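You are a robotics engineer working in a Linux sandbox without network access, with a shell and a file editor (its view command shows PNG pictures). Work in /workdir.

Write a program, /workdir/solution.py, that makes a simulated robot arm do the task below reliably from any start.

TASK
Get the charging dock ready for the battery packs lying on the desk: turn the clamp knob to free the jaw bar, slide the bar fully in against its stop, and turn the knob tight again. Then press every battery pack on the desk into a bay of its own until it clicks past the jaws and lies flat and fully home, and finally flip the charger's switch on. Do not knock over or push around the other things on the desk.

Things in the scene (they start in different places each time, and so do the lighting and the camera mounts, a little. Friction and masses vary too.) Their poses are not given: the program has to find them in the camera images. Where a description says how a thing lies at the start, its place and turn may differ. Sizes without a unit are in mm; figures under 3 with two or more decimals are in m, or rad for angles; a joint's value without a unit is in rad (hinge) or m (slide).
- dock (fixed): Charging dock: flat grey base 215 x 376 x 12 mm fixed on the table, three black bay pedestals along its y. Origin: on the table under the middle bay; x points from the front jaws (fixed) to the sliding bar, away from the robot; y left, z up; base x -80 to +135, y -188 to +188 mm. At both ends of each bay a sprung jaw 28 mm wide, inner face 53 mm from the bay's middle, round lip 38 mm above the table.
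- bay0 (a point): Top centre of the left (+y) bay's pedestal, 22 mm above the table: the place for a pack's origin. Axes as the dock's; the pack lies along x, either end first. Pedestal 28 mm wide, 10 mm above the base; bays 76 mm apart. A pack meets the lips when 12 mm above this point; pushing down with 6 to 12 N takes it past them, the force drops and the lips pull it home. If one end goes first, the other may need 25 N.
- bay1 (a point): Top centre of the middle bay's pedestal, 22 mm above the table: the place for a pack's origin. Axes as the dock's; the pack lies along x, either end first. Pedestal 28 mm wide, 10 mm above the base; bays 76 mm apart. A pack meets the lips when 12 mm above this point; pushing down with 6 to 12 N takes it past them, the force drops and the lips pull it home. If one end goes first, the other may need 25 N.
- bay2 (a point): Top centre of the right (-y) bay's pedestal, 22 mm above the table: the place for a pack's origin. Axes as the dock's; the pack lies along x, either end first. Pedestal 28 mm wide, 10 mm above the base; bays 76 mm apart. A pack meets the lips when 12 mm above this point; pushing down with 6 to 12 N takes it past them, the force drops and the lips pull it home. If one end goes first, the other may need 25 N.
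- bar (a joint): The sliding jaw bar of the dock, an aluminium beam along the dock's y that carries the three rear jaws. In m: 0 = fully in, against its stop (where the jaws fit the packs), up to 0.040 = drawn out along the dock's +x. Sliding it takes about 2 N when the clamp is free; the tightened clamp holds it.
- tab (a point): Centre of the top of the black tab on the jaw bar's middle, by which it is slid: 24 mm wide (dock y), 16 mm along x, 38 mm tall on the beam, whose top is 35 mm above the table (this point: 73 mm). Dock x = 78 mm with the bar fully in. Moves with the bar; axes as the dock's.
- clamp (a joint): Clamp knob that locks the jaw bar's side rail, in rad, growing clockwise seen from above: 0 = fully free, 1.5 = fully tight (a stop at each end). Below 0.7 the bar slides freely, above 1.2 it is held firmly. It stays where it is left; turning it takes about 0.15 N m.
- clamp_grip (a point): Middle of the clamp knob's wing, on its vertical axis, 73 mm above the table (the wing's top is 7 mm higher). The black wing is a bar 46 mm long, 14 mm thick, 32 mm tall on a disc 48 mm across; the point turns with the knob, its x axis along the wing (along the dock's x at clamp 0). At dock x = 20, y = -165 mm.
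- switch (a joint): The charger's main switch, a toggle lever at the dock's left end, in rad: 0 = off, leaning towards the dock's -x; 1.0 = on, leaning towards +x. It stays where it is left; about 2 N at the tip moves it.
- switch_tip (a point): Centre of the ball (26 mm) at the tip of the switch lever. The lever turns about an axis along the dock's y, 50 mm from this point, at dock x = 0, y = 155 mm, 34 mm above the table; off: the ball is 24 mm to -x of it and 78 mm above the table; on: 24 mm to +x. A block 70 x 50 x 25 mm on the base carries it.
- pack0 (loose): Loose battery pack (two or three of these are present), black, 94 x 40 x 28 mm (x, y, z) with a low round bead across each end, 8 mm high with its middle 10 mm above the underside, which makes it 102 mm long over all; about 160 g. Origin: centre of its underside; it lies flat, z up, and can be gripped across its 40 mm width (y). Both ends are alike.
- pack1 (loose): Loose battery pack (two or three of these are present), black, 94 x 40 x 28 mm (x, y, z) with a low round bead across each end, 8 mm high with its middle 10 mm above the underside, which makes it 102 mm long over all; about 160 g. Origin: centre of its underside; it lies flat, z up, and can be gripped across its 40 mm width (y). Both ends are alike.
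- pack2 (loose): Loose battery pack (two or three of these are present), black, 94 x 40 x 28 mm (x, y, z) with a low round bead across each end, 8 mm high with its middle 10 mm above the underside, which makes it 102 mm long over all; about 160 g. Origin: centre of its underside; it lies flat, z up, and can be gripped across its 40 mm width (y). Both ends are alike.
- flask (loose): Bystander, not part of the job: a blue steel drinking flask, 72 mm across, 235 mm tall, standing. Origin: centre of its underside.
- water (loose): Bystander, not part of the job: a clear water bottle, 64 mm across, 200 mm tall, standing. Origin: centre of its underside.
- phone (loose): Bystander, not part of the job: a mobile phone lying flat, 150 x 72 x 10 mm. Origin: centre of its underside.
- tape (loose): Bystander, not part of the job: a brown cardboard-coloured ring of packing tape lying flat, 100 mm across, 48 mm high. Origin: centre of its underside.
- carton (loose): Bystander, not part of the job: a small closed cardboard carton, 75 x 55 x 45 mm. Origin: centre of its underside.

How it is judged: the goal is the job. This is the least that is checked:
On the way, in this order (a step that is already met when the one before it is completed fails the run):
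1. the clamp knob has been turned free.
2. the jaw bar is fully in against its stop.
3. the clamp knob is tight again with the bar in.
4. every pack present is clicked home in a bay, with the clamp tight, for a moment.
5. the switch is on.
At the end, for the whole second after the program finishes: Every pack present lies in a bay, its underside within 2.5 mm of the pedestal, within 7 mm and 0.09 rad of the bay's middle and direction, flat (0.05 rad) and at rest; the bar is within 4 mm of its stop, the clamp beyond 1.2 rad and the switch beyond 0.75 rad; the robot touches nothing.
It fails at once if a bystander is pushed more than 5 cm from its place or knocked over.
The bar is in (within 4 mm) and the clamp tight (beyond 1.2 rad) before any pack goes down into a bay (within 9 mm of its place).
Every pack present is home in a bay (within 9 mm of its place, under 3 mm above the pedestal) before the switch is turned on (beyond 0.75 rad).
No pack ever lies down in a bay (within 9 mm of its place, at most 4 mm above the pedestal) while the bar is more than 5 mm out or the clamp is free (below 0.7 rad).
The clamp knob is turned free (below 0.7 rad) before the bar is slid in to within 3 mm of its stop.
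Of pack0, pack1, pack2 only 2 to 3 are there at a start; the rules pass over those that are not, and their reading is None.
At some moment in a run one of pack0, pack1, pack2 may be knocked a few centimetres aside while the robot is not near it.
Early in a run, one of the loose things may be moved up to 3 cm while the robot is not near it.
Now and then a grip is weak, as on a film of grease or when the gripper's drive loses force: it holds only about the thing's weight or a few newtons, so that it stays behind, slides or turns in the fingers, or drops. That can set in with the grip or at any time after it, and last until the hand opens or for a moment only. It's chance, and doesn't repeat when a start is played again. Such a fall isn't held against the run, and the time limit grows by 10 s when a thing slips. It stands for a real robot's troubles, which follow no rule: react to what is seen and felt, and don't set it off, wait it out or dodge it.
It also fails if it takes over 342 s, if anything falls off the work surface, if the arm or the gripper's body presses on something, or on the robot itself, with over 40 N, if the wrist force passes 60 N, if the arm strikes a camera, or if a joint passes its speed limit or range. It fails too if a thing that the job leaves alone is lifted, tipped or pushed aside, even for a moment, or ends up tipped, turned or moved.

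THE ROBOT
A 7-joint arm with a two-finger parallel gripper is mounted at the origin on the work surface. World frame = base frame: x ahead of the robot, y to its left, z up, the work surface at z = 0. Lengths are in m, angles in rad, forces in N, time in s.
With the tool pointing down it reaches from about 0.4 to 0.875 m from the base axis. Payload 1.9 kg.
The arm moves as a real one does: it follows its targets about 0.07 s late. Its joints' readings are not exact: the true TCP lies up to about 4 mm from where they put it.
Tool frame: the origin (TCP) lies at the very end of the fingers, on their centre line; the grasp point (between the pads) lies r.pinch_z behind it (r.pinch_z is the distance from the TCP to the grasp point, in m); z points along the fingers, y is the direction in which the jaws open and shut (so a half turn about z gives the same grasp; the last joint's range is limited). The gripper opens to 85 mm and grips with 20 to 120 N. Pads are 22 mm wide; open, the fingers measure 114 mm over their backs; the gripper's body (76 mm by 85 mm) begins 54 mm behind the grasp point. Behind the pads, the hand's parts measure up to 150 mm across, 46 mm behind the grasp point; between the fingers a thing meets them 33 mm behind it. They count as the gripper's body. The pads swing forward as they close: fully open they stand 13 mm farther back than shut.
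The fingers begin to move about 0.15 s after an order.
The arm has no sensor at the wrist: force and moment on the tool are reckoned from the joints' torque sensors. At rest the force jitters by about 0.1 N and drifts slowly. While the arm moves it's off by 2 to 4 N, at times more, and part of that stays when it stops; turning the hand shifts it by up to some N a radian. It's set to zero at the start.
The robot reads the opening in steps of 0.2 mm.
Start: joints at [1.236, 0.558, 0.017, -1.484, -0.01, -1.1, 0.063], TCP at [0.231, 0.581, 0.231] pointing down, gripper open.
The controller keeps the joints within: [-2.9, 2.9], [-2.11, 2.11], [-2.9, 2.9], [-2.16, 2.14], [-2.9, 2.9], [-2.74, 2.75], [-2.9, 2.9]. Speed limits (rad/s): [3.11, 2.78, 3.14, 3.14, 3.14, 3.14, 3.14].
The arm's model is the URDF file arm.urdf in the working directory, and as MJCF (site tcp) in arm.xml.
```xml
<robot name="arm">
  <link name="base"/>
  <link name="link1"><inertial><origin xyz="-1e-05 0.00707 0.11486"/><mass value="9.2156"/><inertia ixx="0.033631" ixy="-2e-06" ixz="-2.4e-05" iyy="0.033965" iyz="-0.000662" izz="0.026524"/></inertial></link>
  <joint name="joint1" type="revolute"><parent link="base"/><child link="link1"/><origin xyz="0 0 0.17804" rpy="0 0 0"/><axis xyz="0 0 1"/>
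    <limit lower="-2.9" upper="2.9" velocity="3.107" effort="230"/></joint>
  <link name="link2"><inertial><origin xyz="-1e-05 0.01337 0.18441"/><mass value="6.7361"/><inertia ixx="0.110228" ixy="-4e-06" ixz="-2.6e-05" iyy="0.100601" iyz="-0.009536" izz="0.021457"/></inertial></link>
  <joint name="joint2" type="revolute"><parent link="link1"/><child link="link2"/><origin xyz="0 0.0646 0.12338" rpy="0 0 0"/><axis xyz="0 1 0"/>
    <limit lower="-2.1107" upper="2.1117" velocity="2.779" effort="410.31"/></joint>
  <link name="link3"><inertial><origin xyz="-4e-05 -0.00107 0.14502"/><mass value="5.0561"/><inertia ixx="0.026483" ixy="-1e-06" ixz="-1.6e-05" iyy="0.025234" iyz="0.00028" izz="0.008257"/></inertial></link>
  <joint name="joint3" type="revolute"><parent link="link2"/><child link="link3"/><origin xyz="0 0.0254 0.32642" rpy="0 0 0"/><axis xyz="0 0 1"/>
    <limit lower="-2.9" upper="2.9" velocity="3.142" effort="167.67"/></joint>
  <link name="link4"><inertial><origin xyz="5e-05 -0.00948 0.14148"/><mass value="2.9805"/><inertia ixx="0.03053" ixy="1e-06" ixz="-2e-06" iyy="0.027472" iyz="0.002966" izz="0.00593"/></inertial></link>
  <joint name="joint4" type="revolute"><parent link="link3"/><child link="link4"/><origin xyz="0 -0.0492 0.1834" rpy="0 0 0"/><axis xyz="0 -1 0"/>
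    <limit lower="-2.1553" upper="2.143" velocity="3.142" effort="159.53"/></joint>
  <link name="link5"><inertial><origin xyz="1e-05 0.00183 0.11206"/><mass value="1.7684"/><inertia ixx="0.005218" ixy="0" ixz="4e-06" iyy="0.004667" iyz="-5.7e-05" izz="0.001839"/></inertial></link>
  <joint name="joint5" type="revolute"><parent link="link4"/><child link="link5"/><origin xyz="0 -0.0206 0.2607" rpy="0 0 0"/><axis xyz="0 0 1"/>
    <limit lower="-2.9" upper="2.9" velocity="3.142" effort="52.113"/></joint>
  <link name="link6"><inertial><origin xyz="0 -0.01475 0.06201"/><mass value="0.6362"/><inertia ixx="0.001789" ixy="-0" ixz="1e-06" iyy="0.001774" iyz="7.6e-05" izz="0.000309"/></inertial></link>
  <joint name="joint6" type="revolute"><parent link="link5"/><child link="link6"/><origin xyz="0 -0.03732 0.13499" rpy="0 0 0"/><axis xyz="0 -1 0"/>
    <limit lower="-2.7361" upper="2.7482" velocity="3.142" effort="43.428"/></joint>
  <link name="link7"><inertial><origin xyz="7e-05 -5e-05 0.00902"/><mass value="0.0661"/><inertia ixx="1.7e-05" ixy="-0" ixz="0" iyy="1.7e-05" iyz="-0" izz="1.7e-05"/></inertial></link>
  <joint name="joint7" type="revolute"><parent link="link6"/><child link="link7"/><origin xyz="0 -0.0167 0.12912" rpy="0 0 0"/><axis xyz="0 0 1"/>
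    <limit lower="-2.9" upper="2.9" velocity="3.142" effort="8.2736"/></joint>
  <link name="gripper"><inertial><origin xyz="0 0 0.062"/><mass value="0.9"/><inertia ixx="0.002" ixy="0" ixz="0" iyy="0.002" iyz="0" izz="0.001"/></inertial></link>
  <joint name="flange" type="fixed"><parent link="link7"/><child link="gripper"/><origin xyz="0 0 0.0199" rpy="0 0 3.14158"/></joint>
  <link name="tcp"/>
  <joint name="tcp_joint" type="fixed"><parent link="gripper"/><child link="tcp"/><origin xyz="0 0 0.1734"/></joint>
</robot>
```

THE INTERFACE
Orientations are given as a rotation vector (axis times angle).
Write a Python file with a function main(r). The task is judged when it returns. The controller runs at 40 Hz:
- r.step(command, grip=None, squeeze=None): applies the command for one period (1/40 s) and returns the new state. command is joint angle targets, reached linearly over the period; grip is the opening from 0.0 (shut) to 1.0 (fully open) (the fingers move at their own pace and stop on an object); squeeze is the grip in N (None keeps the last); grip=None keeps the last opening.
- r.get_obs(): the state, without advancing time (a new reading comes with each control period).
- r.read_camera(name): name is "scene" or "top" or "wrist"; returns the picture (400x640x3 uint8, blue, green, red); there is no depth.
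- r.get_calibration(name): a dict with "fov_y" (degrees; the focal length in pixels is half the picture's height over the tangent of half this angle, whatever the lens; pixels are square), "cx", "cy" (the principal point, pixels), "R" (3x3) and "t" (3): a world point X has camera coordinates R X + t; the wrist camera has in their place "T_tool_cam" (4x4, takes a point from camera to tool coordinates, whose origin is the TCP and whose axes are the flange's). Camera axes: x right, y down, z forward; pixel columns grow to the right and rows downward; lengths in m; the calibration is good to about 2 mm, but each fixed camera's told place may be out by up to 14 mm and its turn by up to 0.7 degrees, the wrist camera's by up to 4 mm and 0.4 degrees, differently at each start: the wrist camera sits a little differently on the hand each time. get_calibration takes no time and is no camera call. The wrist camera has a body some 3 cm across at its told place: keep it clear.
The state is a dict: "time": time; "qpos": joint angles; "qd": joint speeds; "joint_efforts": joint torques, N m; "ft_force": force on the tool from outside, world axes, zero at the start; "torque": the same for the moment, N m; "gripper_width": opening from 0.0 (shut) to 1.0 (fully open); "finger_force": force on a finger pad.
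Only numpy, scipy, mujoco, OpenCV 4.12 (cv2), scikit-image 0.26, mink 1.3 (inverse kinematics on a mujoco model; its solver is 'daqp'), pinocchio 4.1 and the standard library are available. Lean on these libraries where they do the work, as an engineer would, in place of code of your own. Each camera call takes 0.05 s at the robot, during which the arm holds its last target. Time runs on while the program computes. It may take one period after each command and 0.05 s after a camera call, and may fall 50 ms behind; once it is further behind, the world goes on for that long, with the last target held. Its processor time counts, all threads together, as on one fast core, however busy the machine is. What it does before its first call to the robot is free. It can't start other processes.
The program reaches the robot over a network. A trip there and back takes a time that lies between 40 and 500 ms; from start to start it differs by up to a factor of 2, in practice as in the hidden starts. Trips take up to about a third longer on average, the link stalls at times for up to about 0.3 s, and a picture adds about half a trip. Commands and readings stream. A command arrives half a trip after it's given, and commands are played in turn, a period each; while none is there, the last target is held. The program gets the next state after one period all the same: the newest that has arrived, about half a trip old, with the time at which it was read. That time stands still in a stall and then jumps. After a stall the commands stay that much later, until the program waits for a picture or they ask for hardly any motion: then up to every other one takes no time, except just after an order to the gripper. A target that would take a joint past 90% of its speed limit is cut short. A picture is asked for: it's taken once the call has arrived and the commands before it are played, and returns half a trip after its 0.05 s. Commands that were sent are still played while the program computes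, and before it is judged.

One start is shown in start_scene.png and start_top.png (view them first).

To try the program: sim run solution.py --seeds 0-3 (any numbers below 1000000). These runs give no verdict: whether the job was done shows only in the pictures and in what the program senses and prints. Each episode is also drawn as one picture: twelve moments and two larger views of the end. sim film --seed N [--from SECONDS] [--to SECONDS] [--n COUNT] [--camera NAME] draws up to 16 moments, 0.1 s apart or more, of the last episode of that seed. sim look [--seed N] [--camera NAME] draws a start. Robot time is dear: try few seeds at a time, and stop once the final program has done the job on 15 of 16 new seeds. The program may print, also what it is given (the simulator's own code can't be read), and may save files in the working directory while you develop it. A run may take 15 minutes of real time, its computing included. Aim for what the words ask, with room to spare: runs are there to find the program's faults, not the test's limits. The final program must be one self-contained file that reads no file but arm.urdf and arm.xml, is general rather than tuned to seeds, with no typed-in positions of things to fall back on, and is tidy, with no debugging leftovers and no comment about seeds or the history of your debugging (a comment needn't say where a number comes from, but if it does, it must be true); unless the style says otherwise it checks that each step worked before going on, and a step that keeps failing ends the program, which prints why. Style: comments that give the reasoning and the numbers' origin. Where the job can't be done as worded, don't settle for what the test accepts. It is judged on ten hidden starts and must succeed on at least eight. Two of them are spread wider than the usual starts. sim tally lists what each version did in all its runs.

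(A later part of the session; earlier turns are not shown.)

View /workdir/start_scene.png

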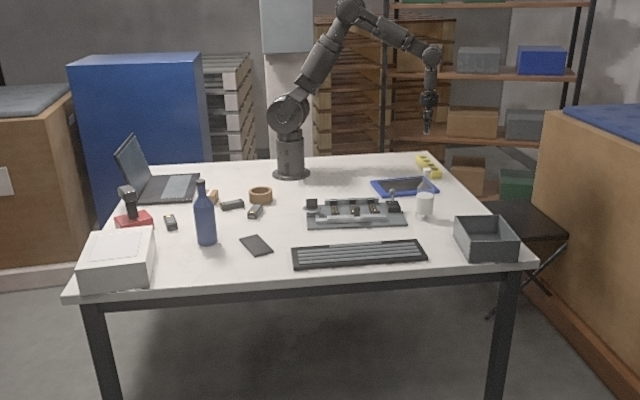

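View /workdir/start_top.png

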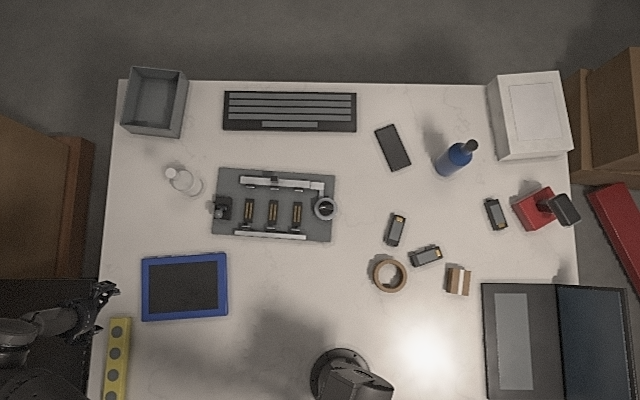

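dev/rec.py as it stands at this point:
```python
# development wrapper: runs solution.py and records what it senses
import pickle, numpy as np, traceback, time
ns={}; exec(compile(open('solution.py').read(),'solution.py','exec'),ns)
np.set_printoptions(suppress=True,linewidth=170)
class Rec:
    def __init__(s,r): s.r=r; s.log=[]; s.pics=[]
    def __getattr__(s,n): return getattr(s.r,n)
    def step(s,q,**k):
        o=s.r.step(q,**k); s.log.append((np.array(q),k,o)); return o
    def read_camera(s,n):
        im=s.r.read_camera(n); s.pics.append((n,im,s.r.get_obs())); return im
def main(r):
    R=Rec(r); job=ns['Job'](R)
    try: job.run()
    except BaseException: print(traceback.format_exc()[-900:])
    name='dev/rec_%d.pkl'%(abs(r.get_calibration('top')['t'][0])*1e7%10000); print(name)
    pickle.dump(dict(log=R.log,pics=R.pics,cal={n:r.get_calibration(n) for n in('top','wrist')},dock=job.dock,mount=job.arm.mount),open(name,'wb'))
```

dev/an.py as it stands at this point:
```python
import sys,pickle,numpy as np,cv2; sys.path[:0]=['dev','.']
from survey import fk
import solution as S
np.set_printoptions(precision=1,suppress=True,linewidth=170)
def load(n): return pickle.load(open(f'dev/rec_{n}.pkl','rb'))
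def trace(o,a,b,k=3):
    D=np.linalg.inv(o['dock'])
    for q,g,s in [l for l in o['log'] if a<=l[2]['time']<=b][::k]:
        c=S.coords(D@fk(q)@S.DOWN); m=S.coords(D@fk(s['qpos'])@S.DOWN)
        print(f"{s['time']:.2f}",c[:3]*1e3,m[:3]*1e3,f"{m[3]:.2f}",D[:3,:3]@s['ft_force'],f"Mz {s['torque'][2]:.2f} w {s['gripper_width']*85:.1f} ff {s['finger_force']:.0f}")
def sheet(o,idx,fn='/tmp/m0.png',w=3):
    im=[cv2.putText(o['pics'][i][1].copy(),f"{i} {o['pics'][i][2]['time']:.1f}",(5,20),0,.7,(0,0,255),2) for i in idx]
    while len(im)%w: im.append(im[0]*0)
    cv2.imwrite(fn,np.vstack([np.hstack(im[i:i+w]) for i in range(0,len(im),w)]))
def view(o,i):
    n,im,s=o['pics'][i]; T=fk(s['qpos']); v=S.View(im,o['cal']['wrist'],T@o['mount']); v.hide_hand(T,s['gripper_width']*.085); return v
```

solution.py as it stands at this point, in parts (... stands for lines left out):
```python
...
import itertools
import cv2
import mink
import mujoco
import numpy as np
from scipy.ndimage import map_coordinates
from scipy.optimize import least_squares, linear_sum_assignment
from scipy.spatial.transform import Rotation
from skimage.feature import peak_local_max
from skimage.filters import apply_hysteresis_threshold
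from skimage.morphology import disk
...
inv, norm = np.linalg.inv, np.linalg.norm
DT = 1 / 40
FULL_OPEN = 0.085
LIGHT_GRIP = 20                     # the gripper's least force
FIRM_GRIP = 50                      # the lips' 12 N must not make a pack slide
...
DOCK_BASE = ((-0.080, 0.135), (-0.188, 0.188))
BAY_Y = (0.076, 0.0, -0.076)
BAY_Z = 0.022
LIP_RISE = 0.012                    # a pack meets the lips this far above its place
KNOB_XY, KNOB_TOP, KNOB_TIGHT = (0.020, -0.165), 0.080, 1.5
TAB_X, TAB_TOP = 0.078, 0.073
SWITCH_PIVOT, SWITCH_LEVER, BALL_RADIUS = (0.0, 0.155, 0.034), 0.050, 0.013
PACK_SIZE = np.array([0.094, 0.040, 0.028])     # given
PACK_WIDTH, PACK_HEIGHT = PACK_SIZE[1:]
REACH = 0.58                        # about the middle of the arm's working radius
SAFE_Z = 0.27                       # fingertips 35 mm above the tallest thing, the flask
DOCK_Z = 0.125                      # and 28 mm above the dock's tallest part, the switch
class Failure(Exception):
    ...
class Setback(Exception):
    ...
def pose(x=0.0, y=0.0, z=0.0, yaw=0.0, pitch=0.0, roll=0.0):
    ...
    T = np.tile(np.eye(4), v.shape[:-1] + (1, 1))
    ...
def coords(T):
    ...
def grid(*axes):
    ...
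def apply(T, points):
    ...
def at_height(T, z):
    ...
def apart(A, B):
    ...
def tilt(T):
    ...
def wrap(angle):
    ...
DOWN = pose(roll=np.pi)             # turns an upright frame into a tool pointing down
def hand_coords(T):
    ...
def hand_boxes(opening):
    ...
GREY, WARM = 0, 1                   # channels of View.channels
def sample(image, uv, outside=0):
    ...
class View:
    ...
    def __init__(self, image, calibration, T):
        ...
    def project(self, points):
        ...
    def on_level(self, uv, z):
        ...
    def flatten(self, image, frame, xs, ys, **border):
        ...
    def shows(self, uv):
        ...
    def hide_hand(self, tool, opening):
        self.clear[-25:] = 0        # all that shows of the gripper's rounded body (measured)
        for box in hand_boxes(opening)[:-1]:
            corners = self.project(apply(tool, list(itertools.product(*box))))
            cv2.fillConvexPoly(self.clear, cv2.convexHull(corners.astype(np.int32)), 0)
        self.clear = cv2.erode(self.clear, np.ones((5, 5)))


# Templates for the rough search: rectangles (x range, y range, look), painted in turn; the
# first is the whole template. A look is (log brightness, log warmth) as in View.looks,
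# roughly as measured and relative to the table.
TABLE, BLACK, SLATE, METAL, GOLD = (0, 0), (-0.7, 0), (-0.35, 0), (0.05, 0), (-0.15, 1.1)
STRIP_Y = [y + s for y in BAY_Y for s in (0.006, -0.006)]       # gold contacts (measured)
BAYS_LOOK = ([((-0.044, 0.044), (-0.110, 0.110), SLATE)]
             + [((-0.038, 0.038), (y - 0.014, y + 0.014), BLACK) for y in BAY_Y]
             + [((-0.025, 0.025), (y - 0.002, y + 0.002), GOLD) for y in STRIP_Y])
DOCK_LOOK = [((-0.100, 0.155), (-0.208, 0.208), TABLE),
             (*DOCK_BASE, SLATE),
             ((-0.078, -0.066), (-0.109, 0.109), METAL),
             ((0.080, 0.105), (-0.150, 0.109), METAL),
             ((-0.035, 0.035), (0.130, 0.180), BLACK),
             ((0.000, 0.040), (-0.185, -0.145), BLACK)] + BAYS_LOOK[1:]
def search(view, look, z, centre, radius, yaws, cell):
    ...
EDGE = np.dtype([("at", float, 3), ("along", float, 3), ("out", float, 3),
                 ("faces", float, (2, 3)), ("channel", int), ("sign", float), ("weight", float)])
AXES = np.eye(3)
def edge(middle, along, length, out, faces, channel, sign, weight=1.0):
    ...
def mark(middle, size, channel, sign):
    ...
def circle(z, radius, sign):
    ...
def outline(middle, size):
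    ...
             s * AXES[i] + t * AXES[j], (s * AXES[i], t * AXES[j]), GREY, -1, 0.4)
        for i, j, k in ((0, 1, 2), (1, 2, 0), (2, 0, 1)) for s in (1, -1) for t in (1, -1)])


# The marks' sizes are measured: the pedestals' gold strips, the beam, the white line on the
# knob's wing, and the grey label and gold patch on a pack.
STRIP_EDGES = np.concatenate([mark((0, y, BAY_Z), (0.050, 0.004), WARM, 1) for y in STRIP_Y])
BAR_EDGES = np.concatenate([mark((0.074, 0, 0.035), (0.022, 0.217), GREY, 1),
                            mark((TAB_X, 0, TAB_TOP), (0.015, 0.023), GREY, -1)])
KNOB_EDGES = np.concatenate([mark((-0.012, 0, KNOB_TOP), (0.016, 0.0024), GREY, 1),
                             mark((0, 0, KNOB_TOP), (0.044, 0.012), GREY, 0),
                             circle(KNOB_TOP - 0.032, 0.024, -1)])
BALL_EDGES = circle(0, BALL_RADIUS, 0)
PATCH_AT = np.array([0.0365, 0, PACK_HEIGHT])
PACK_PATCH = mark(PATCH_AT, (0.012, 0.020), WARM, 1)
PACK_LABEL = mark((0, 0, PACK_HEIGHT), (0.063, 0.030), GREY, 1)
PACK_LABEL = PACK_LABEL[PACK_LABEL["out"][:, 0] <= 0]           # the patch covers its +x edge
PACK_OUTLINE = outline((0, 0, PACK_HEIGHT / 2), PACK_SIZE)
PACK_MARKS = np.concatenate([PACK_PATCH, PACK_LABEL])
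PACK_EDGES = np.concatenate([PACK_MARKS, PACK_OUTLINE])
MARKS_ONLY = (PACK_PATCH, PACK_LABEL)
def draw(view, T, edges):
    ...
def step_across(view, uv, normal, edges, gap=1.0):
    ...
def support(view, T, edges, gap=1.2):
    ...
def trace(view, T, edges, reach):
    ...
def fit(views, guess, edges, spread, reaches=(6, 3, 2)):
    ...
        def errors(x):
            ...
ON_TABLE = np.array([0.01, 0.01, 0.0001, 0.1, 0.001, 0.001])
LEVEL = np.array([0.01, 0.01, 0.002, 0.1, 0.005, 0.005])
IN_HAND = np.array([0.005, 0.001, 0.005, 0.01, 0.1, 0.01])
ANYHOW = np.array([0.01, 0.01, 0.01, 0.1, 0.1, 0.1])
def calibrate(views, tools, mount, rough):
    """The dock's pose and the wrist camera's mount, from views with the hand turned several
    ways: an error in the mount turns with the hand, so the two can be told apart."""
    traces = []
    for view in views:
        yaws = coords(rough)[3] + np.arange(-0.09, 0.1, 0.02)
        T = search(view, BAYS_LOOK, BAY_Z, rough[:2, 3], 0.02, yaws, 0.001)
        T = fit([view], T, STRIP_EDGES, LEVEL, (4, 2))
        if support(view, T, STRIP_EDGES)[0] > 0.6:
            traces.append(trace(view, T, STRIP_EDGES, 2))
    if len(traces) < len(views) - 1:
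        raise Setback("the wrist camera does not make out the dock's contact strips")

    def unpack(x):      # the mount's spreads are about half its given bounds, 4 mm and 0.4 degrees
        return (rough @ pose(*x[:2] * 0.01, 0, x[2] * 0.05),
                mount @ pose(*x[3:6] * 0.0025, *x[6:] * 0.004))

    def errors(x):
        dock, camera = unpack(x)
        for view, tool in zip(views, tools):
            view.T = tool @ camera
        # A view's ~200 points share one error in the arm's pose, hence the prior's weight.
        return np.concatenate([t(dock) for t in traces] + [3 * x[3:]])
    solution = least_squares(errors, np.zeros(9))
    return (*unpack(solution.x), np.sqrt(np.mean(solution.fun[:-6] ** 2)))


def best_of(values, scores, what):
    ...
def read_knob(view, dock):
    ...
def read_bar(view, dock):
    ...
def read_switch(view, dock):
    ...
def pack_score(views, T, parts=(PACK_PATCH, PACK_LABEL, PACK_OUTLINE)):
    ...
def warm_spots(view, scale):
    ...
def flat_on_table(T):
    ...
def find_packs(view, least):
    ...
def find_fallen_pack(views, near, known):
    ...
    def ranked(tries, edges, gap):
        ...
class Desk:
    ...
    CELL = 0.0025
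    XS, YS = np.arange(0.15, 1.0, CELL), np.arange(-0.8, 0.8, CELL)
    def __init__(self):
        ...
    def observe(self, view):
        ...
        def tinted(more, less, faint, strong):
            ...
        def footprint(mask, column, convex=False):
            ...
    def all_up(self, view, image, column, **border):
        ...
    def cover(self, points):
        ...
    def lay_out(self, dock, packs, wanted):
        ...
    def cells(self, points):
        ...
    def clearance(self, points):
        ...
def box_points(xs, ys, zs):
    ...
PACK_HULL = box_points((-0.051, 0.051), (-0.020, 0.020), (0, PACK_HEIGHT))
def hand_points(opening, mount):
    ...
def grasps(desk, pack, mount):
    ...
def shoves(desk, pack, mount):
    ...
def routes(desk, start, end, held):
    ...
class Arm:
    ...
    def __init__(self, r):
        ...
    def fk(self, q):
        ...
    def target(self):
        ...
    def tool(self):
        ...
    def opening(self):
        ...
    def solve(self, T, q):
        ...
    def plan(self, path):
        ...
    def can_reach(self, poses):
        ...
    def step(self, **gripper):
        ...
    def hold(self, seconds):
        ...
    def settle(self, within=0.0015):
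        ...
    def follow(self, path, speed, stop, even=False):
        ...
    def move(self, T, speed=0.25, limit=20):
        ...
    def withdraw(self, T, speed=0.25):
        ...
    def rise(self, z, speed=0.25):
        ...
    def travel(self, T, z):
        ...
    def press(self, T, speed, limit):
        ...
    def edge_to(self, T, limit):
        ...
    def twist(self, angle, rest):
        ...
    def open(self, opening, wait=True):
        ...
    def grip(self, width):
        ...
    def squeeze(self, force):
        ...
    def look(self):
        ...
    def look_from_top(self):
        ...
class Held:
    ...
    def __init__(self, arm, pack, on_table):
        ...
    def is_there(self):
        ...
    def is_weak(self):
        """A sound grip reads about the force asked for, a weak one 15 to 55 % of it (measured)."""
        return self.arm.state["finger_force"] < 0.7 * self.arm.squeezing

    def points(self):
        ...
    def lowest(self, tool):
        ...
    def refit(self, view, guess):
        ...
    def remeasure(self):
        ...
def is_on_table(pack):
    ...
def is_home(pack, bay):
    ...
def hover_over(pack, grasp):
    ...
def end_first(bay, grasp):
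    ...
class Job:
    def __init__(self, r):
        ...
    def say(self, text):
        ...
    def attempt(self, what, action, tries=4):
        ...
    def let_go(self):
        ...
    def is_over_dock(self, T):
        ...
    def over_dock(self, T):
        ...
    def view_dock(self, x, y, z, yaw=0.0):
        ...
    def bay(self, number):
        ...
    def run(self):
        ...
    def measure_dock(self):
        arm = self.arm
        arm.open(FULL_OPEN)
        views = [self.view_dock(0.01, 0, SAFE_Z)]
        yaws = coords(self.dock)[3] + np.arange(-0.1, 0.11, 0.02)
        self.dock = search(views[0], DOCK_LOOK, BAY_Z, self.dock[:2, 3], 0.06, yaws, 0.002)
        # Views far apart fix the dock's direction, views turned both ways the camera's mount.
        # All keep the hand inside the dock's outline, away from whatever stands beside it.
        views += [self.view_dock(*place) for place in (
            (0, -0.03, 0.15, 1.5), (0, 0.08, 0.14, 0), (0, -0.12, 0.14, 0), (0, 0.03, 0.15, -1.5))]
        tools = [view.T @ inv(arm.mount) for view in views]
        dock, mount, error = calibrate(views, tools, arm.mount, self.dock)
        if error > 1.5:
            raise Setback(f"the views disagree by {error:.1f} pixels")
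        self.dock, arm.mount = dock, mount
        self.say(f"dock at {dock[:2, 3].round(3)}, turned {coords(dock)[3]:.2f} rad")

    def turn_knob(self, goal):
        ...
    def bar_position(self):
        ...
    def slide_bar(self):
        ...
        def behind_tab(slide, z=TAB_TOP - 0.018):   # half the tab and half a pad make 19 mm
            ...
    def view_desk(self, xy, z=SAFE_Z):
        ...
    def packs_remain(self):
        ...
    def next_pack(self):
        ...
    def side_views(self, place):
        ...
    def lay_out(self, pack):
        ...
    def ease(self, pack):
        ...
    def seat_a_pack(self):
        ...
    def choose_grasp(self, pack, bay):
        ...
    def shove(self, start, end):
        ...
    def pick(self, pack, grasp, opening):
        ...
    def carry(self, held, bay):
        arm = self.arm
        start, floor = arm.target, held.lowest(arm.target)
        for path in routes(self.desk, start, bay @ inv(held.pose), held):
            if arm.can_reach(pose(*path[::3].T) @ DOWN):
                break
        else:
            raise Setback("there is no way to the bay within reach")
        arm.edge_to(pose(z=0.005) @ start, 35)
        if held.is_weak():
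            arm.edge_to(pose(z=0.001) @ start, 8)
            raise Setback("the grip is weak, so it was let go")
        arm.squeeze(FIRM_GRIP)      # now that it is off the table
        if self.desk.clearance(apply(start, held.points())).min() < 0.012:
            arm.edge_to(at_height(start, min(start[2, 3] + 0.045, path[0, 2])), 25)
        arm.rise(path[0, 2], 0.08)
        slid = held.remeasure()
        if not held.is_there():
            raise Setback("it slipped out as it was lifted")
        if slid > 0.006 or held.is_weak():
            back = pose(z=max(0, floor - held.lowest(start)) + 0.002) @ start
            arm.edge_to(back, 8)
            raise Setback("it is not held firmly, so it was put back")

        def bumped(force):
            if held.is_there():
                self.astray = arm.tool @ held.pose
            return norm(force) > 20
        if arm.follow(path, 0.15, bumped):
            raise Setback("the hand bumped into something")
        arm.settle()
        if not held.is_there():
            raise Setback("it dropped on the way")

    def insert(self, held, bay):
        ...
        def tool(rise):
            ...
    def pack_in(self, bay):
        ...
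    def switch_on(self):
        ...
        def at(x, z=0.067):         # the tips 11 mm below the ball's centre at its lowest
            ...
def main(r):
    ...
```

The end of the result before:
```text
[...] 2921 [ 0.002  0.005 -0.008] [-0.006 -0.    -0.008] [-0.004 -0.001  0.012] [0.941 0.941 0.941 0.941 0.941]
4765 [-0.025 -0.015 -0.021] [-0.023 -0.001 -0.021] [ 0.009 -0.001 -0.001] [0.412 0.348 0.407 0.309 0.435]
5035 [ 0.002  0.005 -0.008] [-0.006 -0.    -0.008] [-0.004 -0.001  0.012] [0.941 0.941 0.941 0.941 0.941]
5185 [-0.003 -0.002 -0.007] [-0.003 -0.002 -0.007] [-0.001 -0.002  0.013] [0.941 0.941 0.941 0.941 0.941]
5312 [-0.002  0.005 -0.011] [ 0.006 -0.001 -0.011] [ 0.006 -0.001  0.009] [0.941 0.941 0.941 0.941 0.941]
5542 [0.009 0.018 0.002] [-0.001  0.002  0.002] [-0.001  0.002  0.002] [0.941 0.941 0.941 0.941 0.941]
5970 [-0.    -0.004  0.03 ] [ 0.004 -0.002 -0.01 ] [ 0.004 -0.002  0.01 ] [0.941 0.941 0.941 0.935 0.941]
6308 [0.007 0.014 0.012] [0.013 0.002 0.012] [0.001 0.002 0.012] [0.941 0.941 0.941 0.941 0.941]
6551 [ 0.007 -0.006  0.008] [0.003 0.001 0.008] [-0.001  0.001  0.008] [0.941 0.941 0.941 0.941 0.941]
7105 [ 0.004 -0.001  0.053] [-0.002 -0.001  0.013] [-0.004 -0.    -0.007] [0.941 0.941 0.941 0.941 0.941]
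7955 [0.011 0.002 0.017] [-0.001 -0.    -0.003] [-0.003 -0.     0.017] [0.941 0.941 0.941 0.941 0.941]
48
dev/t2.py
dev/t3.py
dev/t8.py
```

```bash
cd /workdir && head -20 dev/t8.py; head -20 dev/t2.py
```

```text
from an import *
import glob,time
o=pickle.load(open('dev/survey1.pkl','rb')); ct=o['cal']['top']; T=np.eye(4);T[:3,:3]=ct['R'];T[:3,3]=ct['t'];T=np.linalg.inv(T)
out=[]
for s in range(48):
    d=S.Desk(); t=time.time(); d.observe(S.View(cv2.imread(f'dev/tops/{s}.png'),ct,T)); h=d.things[:270,110:470]
    out.append((s,int((h>.2).sum()),int(((h>.1)&(h<.2)).sum()),int(((h>.04)&(h<.1)).sum())))
print(out,time.time()-t)
ims=[]
for f in sorted(glob.glob('dev/rec_*.pkl')):
    o=load(f[8:-4]); last=[]
    for i,p in enumerate(o['pics']):
        P=fk(p[2]['qpos'])[:3,3]
        if i>8 and P[2]>.26 and P[1]<-.1 and all(np.linalg.norm(P-l)>.11 for l in last):
            last.append(P); d=S.Desk(); v=view(o,i); d.observe(v); im=v.image.copy()
            for h,c in((.004,(255,255,0)),(.04,(0,255,0)),(.16,(0,0,255)),(.2,(255,0,255))):
                for k in cv2.findContours(np.uint8(d.things>h),1,1)[0]:
                    k=k[:,0]; cv2.polylines(im,[np.int32(v.project(np.c_[d.XS[k[:,1]],d.YS[k[:,0]],np.zeros(len(k))]))],True,c,2)
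            ims.append(cv2.resize(im,None,fx=.6,fy=.6,interpolation=cv2.INTER_AREA))
while len(ims)%5: ims.append(ims[0]*0)
import sys,time,pickle; sys.path.insert(0,'dev')
from a_head import *
from survey import fk
np.set_printoptions(precision=4,suppress=True,linewidth=150)
o=pickle.load(open('dev/survey1.pkl','rb')); ct=o['cal']['top']; cw=o['cal']['wrist']
T=np.eye(4);T[:3,:3]=ct['R'];T[:3,3]=ct['t'];T=inv(T)
for s in range(48):
    t=time.time();v=View(cv2.imread(f'dev/tops/{s}.png'),ct,T)
    d=search(v,DOCK_LOOK,0.02,(0.55,0),0.45,np.arange(-1.2,1.21,.06),.005)
    t=time.time();p=find_packs(v)
    print(s,coords(d)[[0,1,3]],[(round(float(a),2),*np.round(b[:2,3],2).tolist()) for a,b in p[:5]],round(time.time()-t,2))
    if s==1: rough=d
def wv(i,m):
    a=o['v'][i]; v=View(a['im'],cw,fk(a['q'])@m); v.hide_hand(fk(a['q']),a['w']*.085); return v
m=cw['T_tool_cam']
rough=search(wv(0,m),DOCK_LOOK,0.02,rough[:2,3],0.05,coords(rough)[3]+np.arange(-.1,.11,.02),.002); print(coords(rough))
for idx in [(1,2,3,7,9),(0,2,6,9),(0,3,5,8),(2,7,9,6,8)]:
    t=time.time();dock,mm,rms=calibrate([wv(i,m) for i in idx],[fk(o['v'][i]['q']) for i in idx],m,rough); print(coords(dock),coords(inv(m)@mm),rms,time.time()-t)
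for i in range(14):
    v=wv(i,mm); out=[]
```

```bash
cd /workdir && cat > dev/k4.py <<'E'
exec(open('dev/an.py').read())
import glob
np.set_printoptions(precision=0)
o=pickle.load(open('dev/survey1.pkl','rb'))
def mk(im,c):
    T=np.eye(4); T[:3,:3],T[:3,3]=c['R'],c['t']; return S.View(im,c,np.linalg.inv(T))
vs=[mk(cv2.imread(f'dev/tops/{s}.png'),o['cal']['top']) for s in range(48)]
o=load(4765); vs.append(mk(o['pics'][0][1],o['cal']['top']))
L=list(S.DOCK_LOOK); L[3]=((0.070,0.125),(-0.150,0.109),(-0.15,0))
tiles=[]
for i,v in enumerate(vs):
    a=S.search(v,S.DOCK_LOOK,S.BAY_Z,(S.REACH,0),.42,np.arange(-1.5,1.51,.06),.005)
    b=S.search(v,L,S.BAY_Z,(S.REACH,0),.42,np.arange(-1.5,1.51,.06),.005)
    c=S.search(v,S.BAYS_LOOK,S.BAY_Z,b[:2,3],.05,S.coords(b)[3]+np.arange(-.1,.11,.02),.002)
    print(i,*[1e3*S.coords(np.linalg.inv(c)@x)[[0,1,3]] for x in (a,b)])
    t=v.flatten(v.image,c@S.pose(z=S.BAY_Z),np.arange(.16,-.11,-.002),np.arange(.22,-.22,-.002))
    for y in S.BAY_Y: cv2.circle(t,(int((.22-y)/.002),80),2,(0,0,255),-1)
    tiles.append(t)
cv2.imwrite('/tmp/m0.png',np.vstack([np.hstack(tiles[i:i+7]) for i in range(0,49,7)]))
E
python dev/k4.py
```

View /tmp/m0.png

```text
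0 [ 4. -4. 40.] [ -0.  -2. -20.]
1 [ 2. -2. -0.] [ 2. -2. -0.]
2 [-0. -2. 20.] [-0. -2. 20.]
3 [ 4.  0. 20.] [ 4.  0. 20.]
4 [ 3.  0. 40.] [-2.  0. 40.]
5 [ -2.  -5. -20.] [ -2.   0. -20.]
6 [ 2.  0. 20.] [ 2.  0. 20.]
7 [ 7. -2. 40.] [ 2. -2. 40.]
8 [ 3.  2. -0.] [-2.  2. -0.]
9 [-2.  2.  0.] [-2.  2.  0.]
10 [ 3. -4. -0.] [-2. -4. -0.]
11 [ 1.  2. 20.] [-4.  2. 20.]
12 [ 5. -1. 40.] [  0.   0. -20.]
13 [  0.  -2. -20.] [  0.  -2. -20.]
14 [ 8.  0. 20.] [-2.  0. 20.]
15 [  3.  -2. -20.] [ -2.  -2. -20.]
16 [-0. -2. -0.] [-0. -2. -0.]
17 [  2.  -4. -20.] [  2.  -4. -20.]
18 [ -1.   3. -20.] [ 2. -2. 40.]
19 [ 3.  0. 20.] [-2.  0. 20.]
20 [-2.  0. 20.] [-2.  0. 20.]
21 [-37.  -3. -20.] [ -2.  -4. -20.]
22 [10.  0. 20.] [-0.  0. 20.]
23 [ 7.  2. 20.] [ 2.  2. 20.]
24 [  3.  -2. -20.] [ -2.  -2. -20.]
25 [  3.  -0. -20.] [ -2.   0. -20.]
26 [-4.  2. 20.] [-4.  2. 20.]
27 [-28.  -3.   0.] [2. 2. 0.]
28 [ 17.  -2. -20.] [  2.  -2. -20.]
29 [ 3. -4. 20.] [-2. -4. 20.]
30 [ 0. -2. 20.] [ 0. -2. 20.]
31 [ 0.  2. -0.] [ 0.  2. -0.]
32 [ 2. -2. -0.] [ 2. -2. -0.]
33 [ 1.  0. 20.] [-4.  0. 20.]
34 [  5.  -0. -20.] [  0.  -0. -20.]
35 [ 3. -2. 20.] [-2. -2. 20.]
36 [ 5. -2. -0.] [-0. -2. -0.]
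37 [  2.   0. -20.] [  2.   0. -20.]
38 [  1.   2. -20.] [ -4.   2. -20.]
39 [ 11.   1. -40.] [-2. -2. 20.]
40 [ 0.  0. -0.] [ 0.  0. -0.]
41 [ 6. -2. 40.] [-4. -2. 40.]
42 [ 1. -0. 40.] [ -2.   0. -20.]
43 [ 1. -4. 20.] [-4. -4. 20.]
44 [ 7. -2. 40.] [ 2. -2. 40.]
45 [ 3. -4. 20.] [-2. -4. 20.]
46 [ 5. -4. 20.] [  2.   0. -40.]
47 [ 5. -4. 20.] [ 0. -4. 20.]
48 [-32.  -1. -20.] [ 2. -4. 40.]
```

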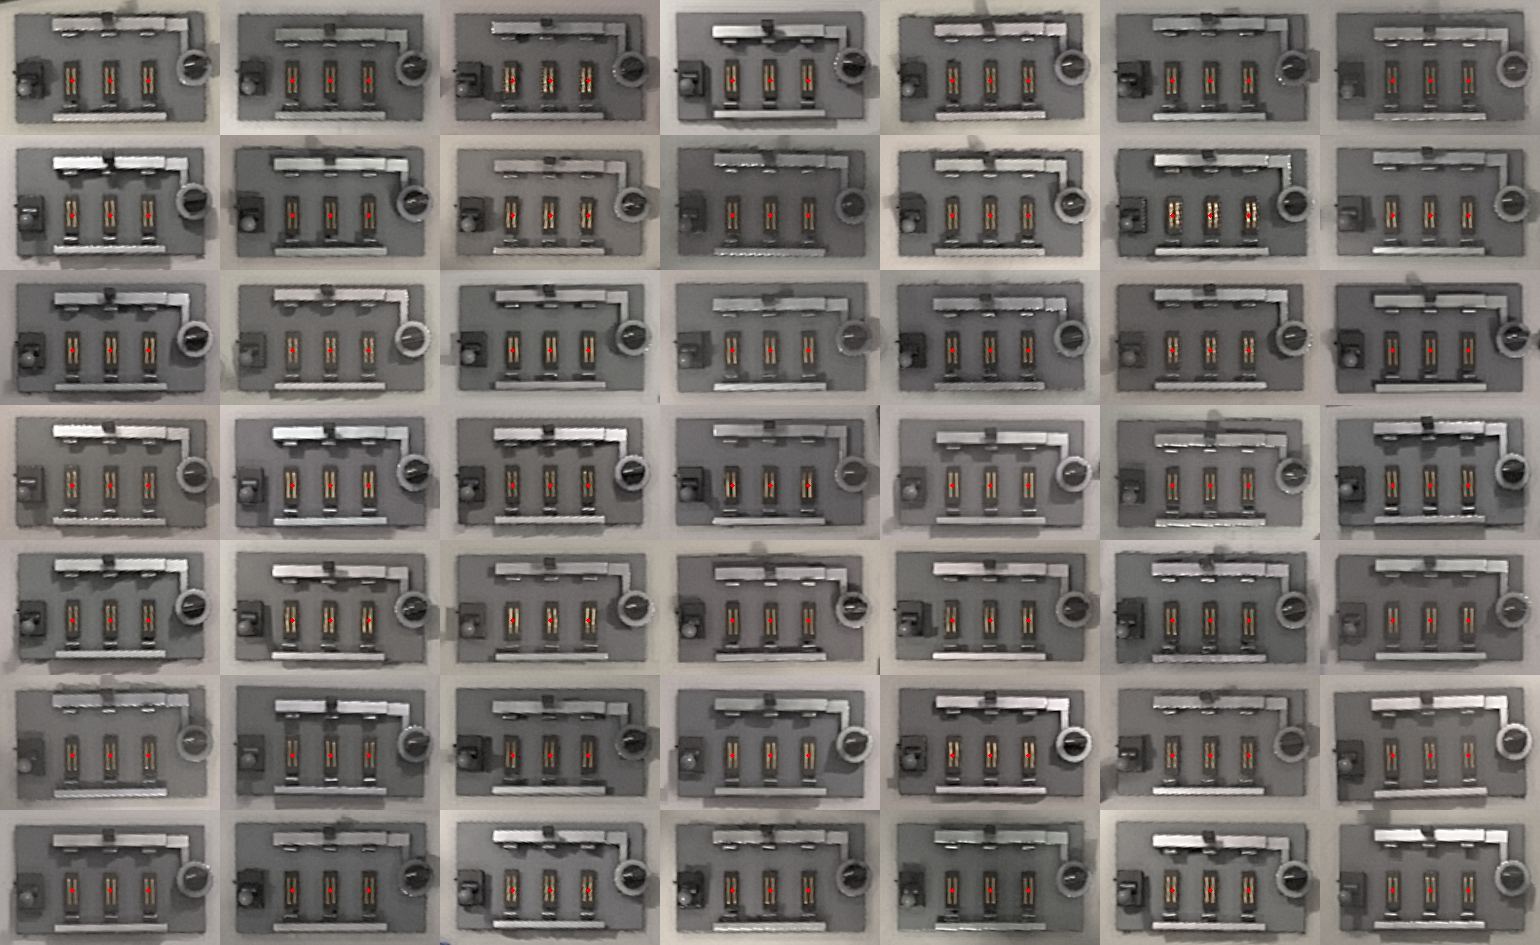

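```bash
cd /workdir && python - <<'E'
exec(open('dev/ed.py').read())
rep('''             ((0.080, 0.105), (-0.150, 0.109), METAL),
''','''             ((0.070, 0.125), (-0.150, 0.109), (-0.15, 0)),     # the bar, blurred over its travel
''')
rep('''BAR_EDGES = np''','''STRIP_ENDS = STRIP_EDGES[STRIP_EDGES["out"][:, 0] != 0]
BAR_EDGES = np''')
rep('''        if support(view, T, STRIP_EDGES)[0] > 0.6:
''','''        # The long edges would also bear out a fit that has slid along the strips.
        if min(support(view, T, edges)[0] for edges in (STRIP_EDGES, STRIP_ENDS)) > 0.65:
''')
rep("search(views[0], DOCK_LOOK, BAY_Z, self.dock[:2, 3], 0.06, yaws, 0.002)","search(views[0], BAYS_LOOK, BAY_Z, self.dock[:2, 3], 0.06, yaws, 0.002)")
between('''        arm.edge_to(pose(z=0.005) @ start, 35)
''','''
        def bumped''','''
        def check_hold():
            slid = held.remeasure()
            if not held.is_there():
                raise Setback("it slipped out as it was lifted")
            if slid > 0.005 or held.is_weak():
                arm.edge_to(pose(z=max(0, floor - held.lowest(start)) + 0.002) @ start, 8)
                raise Setback("it is not held firmly, so it was put back")

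        # The first check comes while the pads would still be beside a pack that stayed behind:
        # if they slid off its top edge, they could flick it against a neighbour.
        arm.edge_to(pose(z=0.008) @ start, 35)
        check_hold()
        arm.squeeze(FIRM_GRIP)      # now that it is off the table
        if self.desk.clearance(apply(start, held.points())).min() < 0.012:
            arm.edge_to(at_height(start, min(start[2, 3] + 0.045, path[0, 2])), 25)
        arm.rise(path[0, 2], 0.08)
        check_hold()
''')
rep('''"""A sound grip reads about the force asked for, a weak one 15 to 55 % of it (measured)."""''',
'''"""A sound grip reads about the force asked for, a failing drive 15 to 55 % of it
        (measured). A slippery grip does not show here, only by eye."""''')
save()
E
awk 'length>100' solution.py; sim run dev/rec.py --seeds 3005
```

```text
seed 3005: ran (188.4 s, 3.48 s of it while the program computed)
  peaks (forces smoothed over 0.04 s; joint_speed as a share of its limit): {'wrist_N': 18.52, 'joint_speed': 0.59}
  printed:
      12.7 s  dock at [0.52  0.283], turned 0.08 rad
      23.0 s  clamp at 0.09 rad
      37.4 s  bar at -0.0 mm
      46.7 s  clamp at 1.53 rad
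      50.3 s  pack at [ 0.47  -0.118  0.   ], 26 mm of room for the hand
      61.5 s  seating a pack: it is not held firmly, so it was put back
      70.7 s  pack at [ 0.465 -0.117  0.   ], 22 mm of room for the hand
     101.9 s  pack home in bay 0
     106.2 s  pack at [ 0.377 -0.326  0.   ], 16 mm of room for the hand
     138.5 s  pack home in bay 1
     142.4 s  pack at [ 0.528 -0.383  0.   ], 61 mm of room for the hand
     173.4 s  pack home in bay 2
     186.0 s  switch at 0.99 rad
     186.8 s  done
    dev/rec_4765.pkl
seed 3005 drawn, picture: /workdir/pics/film_36_3005.png
1 run
```

```bash
cd /workdir && python - <<'E'
exec(open('dev/an.py').read())
o=load(4765)
idx=[i for i,p in enumerate(o['pics']) if abs(p[2]['gripper_width']*85-40)<3]
for i in idx: s=o['pics'][i][2]; print(i,round(s['time'],1),round(s['finger_force'],1),fk(s['qpos'])[:3,3]*1e3)
trace(o,58.5,63,6)
sheet(o,idx[:6])
E
```

View /tmp/m0.png

```text
14 59.9 5.6 [ 468.9 -117.9    9.6]
15 61.2 5.7 [ 468.4 -118.    18. ]
20 80.5 21.1 [ 467.2 -117.5    9.6]
21 81.7 20.4 [ 466.5 -117.4   17.9]
22 83.4 57.0 [ 467.4 -117.8   72. ]
23 88.0 57.1 [514.5 358.4  72.1]
28 114.3 21.0 [ 376.5 -325.8    9.6]
29 115.6 20.4 [ 376.  -325.4   17.9]
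30 119.7 55.6 [ 377.2 -325.9   72.5]
31 124.4 55.7 [520.4 282.4  72.4]
36 151.5 21.9 [ 527.5 -383.6    9.7]
37 152.8 20.6 [ 526.9 -383.1   17.6]
38 154.4 57.2 [ 527.6 -383.6  110.2]
39 159.2 57.2 [526.5 206.7 109.8]
40 160.7 57.3 [526.  206.5  68.5]
58.50 [ -83.5 -395.1   10.3] [ -83.6 -395.4   12.6] 1.14 [-0.5 -0.8 -0.7] Mz -0.11 w 60.1 ff 0
58.61 [ -83.5 -395.1    9.9] [ -83.8 -395.6   11.1] 1.14 [ 0.2 -0.5 -0.1] Mz -0.04 w 60.1 ff 0
58.61 [ -83.5 -395.1    9.9] [ -83.8 -395.6   11.1] 1.14 [ 0.2 -0.5 -0.1] Mz -0.04 w 60.1 ff 0
58.94 [ -83.5 -395.1    9.9] [ -84.  -395.6    9.6] 1.14 [ 1.2 -1.1  0. ] Mz -0.06 w 60.1 ff 0
59.10 [ -83.5 -395.1    9.9] [ -84.  -395.6    9.6] 1.14 [ 1.3 -1.   0. ] Mz -0.04 w 60.1 ff 0
59.25 [ -83.5 -395.1    9.9] [ -84.  -395.6    9.6] 1.14 [ 1.3 -1.1 -0. ] Mz -0.04 w 60.1 ff 0
59.38 [ -83.5 -395.1    9.9] [ -83.8 -395.1    9.6] 1.14 [ 0.5 -0.7  0.4] Mz -0.06 w 48.1 ff 0
59.55 [ -83.5 -395.1    9.9] [ -83.7 -395.1    9.7] 1.14 [-1.1 -0.3 14.7] Mz -0.01 w 39.5 ff 21
59.70 [ -83.5 -395.1    9.9] [ -83.8 -395.     9.6] 1.14 [ 0.2 -0.5 -0.2] Mz -0.03 w 39.6 ff 9
60.16 [ -83.5 -395.1    9.9] [ -83.7 -395.2    9.6] 1.14 [0.1 0.6 0.4] Mz 0.01 w 39.6 ff 6
60.31 [ -83.5 -395.1   12. ] [ -83.7 -395.2    9.6] 1.14 [0.1 0.5 0.4] Mz 0.01 w 39.6 ff 6
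60.46 [ -83.5 -395.1   14.1] [ -83.3 -395.4   10.4] 1.14 [ 0.4 -0.7 -0.9] Mz -0.05 w 39.6 ff 5
60.60 [ -83.5 -395.1   16.2] [ -83.5 -395.3   13.3] 1.14 [ 1.6 -0.4 -0.9] Mz 0.04 w 39.6 ff 5
60.76 [ -83.5 -395.1   17.9] [ -83.9 -395.2   16. ] 1.14 [ 0.6 -1.4 -0.6] Mz -0.12 w 39.6 ff 4
60.91 [ -83.5 -395.1   17.9] [ -84.3 -395.1   17.9] 1.14 [ 0.7 -1.5  0.1] Mz -0.12 w 39.6 ff 6
61.23 [ -83.5 -395.1   17.9] [ -84.3 -395.1   18. ] 1.14 [ 0.9 -1.5  0.5] Mz -0.12 w 39.6 ff 6
61.38 [ -83.5 -395.1   19.1] [ -84.3 -395.1   18. ] 1.14 [ 1.3 -1.7 -0. ] Mz -0.16 w 39.6 ff 6
61.52 [ -83.5 -395.1   20.5] [ -85.2 -394.8   18.2] 1.14 [ 0.9 -0.8 -0.4] Mz -0.04 w 39.6 ff 6
61.67 [ -83.5 -395.1   20.7] [ -85.3 -394.8   19.9] 1.14 [ 1.1 -0.1 -0.3] Mz 0.06 w 39.6 ff 6
61.82 [ -83.5 -395.1   20.7] [ -85.1 -394.9   20.6] 1.14 [ 1.1 -0.4  0.3] Mz 0.01 w 43.1 ff 0
61.96 [ -83.5 -395.1   21.1] [ -85.1 -394.9   20.6] 1.14 [ 1.2 -0.2  0.1] Mz 0.06 w 49.7 ff 0
62.12 [ -83.5 -395.1   23.2] [ -84.8 -395.    20.7] 1.14 [ 0.5  0.  -0.1] Mz 0.04 w 49.7 ff 0
62.27 [ -83.5 -395.1   25.3] [ -83.6 -395.3   23. ] 1.14 [ 0.7 -0.3  0.2] Mz 0.01 w 49.7 ff 0
62.42 [ -83.5 -395.1   27.4] [ -83.5 -395.3   25.5] 1.14 [ 0.6 -0.6  0.4] Mz -0.02 w 49.7 ff 0
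62.57 [ -83.5 -395.1   29.4] [ -83.5 -395.3   27.4] 1.14 [ 0.8 -0.1 -0.3] Mz 0.05 w 49.7 ff 0
62.73 [ -83.5 -395.1   31.5] [ -83.5 -395.3   29.6] 1.14 [-0.3 -0.5  0.7] Mz -0.08 w 49.7 ff 0
62.88 [ -83.5 -395.1   33.6] [ -83.6 -395.3   31.7] 1.14 [-0.2  0.1  0.1] Mz 0.00 w 49.7 ff 0
```

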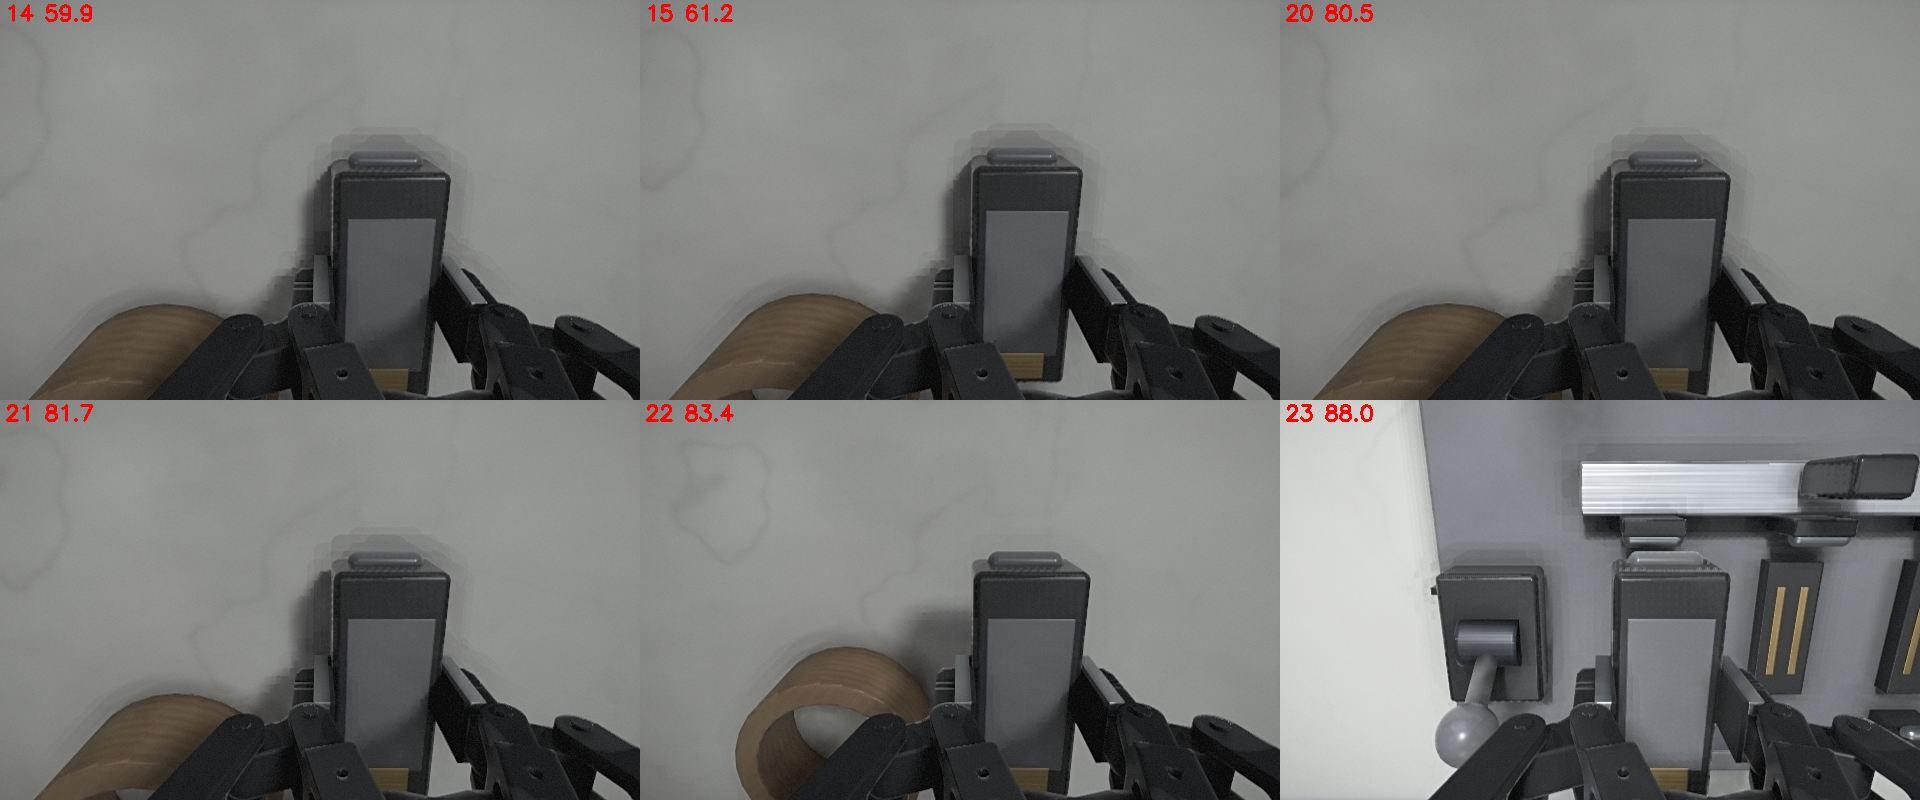

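```bash
cd /workdir && python - <<'E'
exec(open('dev/ed.py').read())
rep('''a failing drive 15 to 55 % of it
        (measured). A slippery grip does not show here, only by eye."""''','''a weak one 15 to 55 % of it
        (measured). A slippery grip need not show here; remeasure() sees that."""''')
save()
E
sim film --seed 3006 --from 191 --to 205 --n 12 --camera scene | tee /tmp/a; cp $(awk '{print $2}' /tmp/a) /tmp/m1.png; sim film --seed 3006 --from 191 --to 205 --n 12 --camera top | tee /tmp/a; cp $(awk '{print $2}' /tmp/a) /tmp/m2.png
```

View /tmp/m1.png

View /tmp/m2.png

```text
picture: /workdir/pics/part_15_3006.png
picture: /workdir/pics/part_16_3006.png
```

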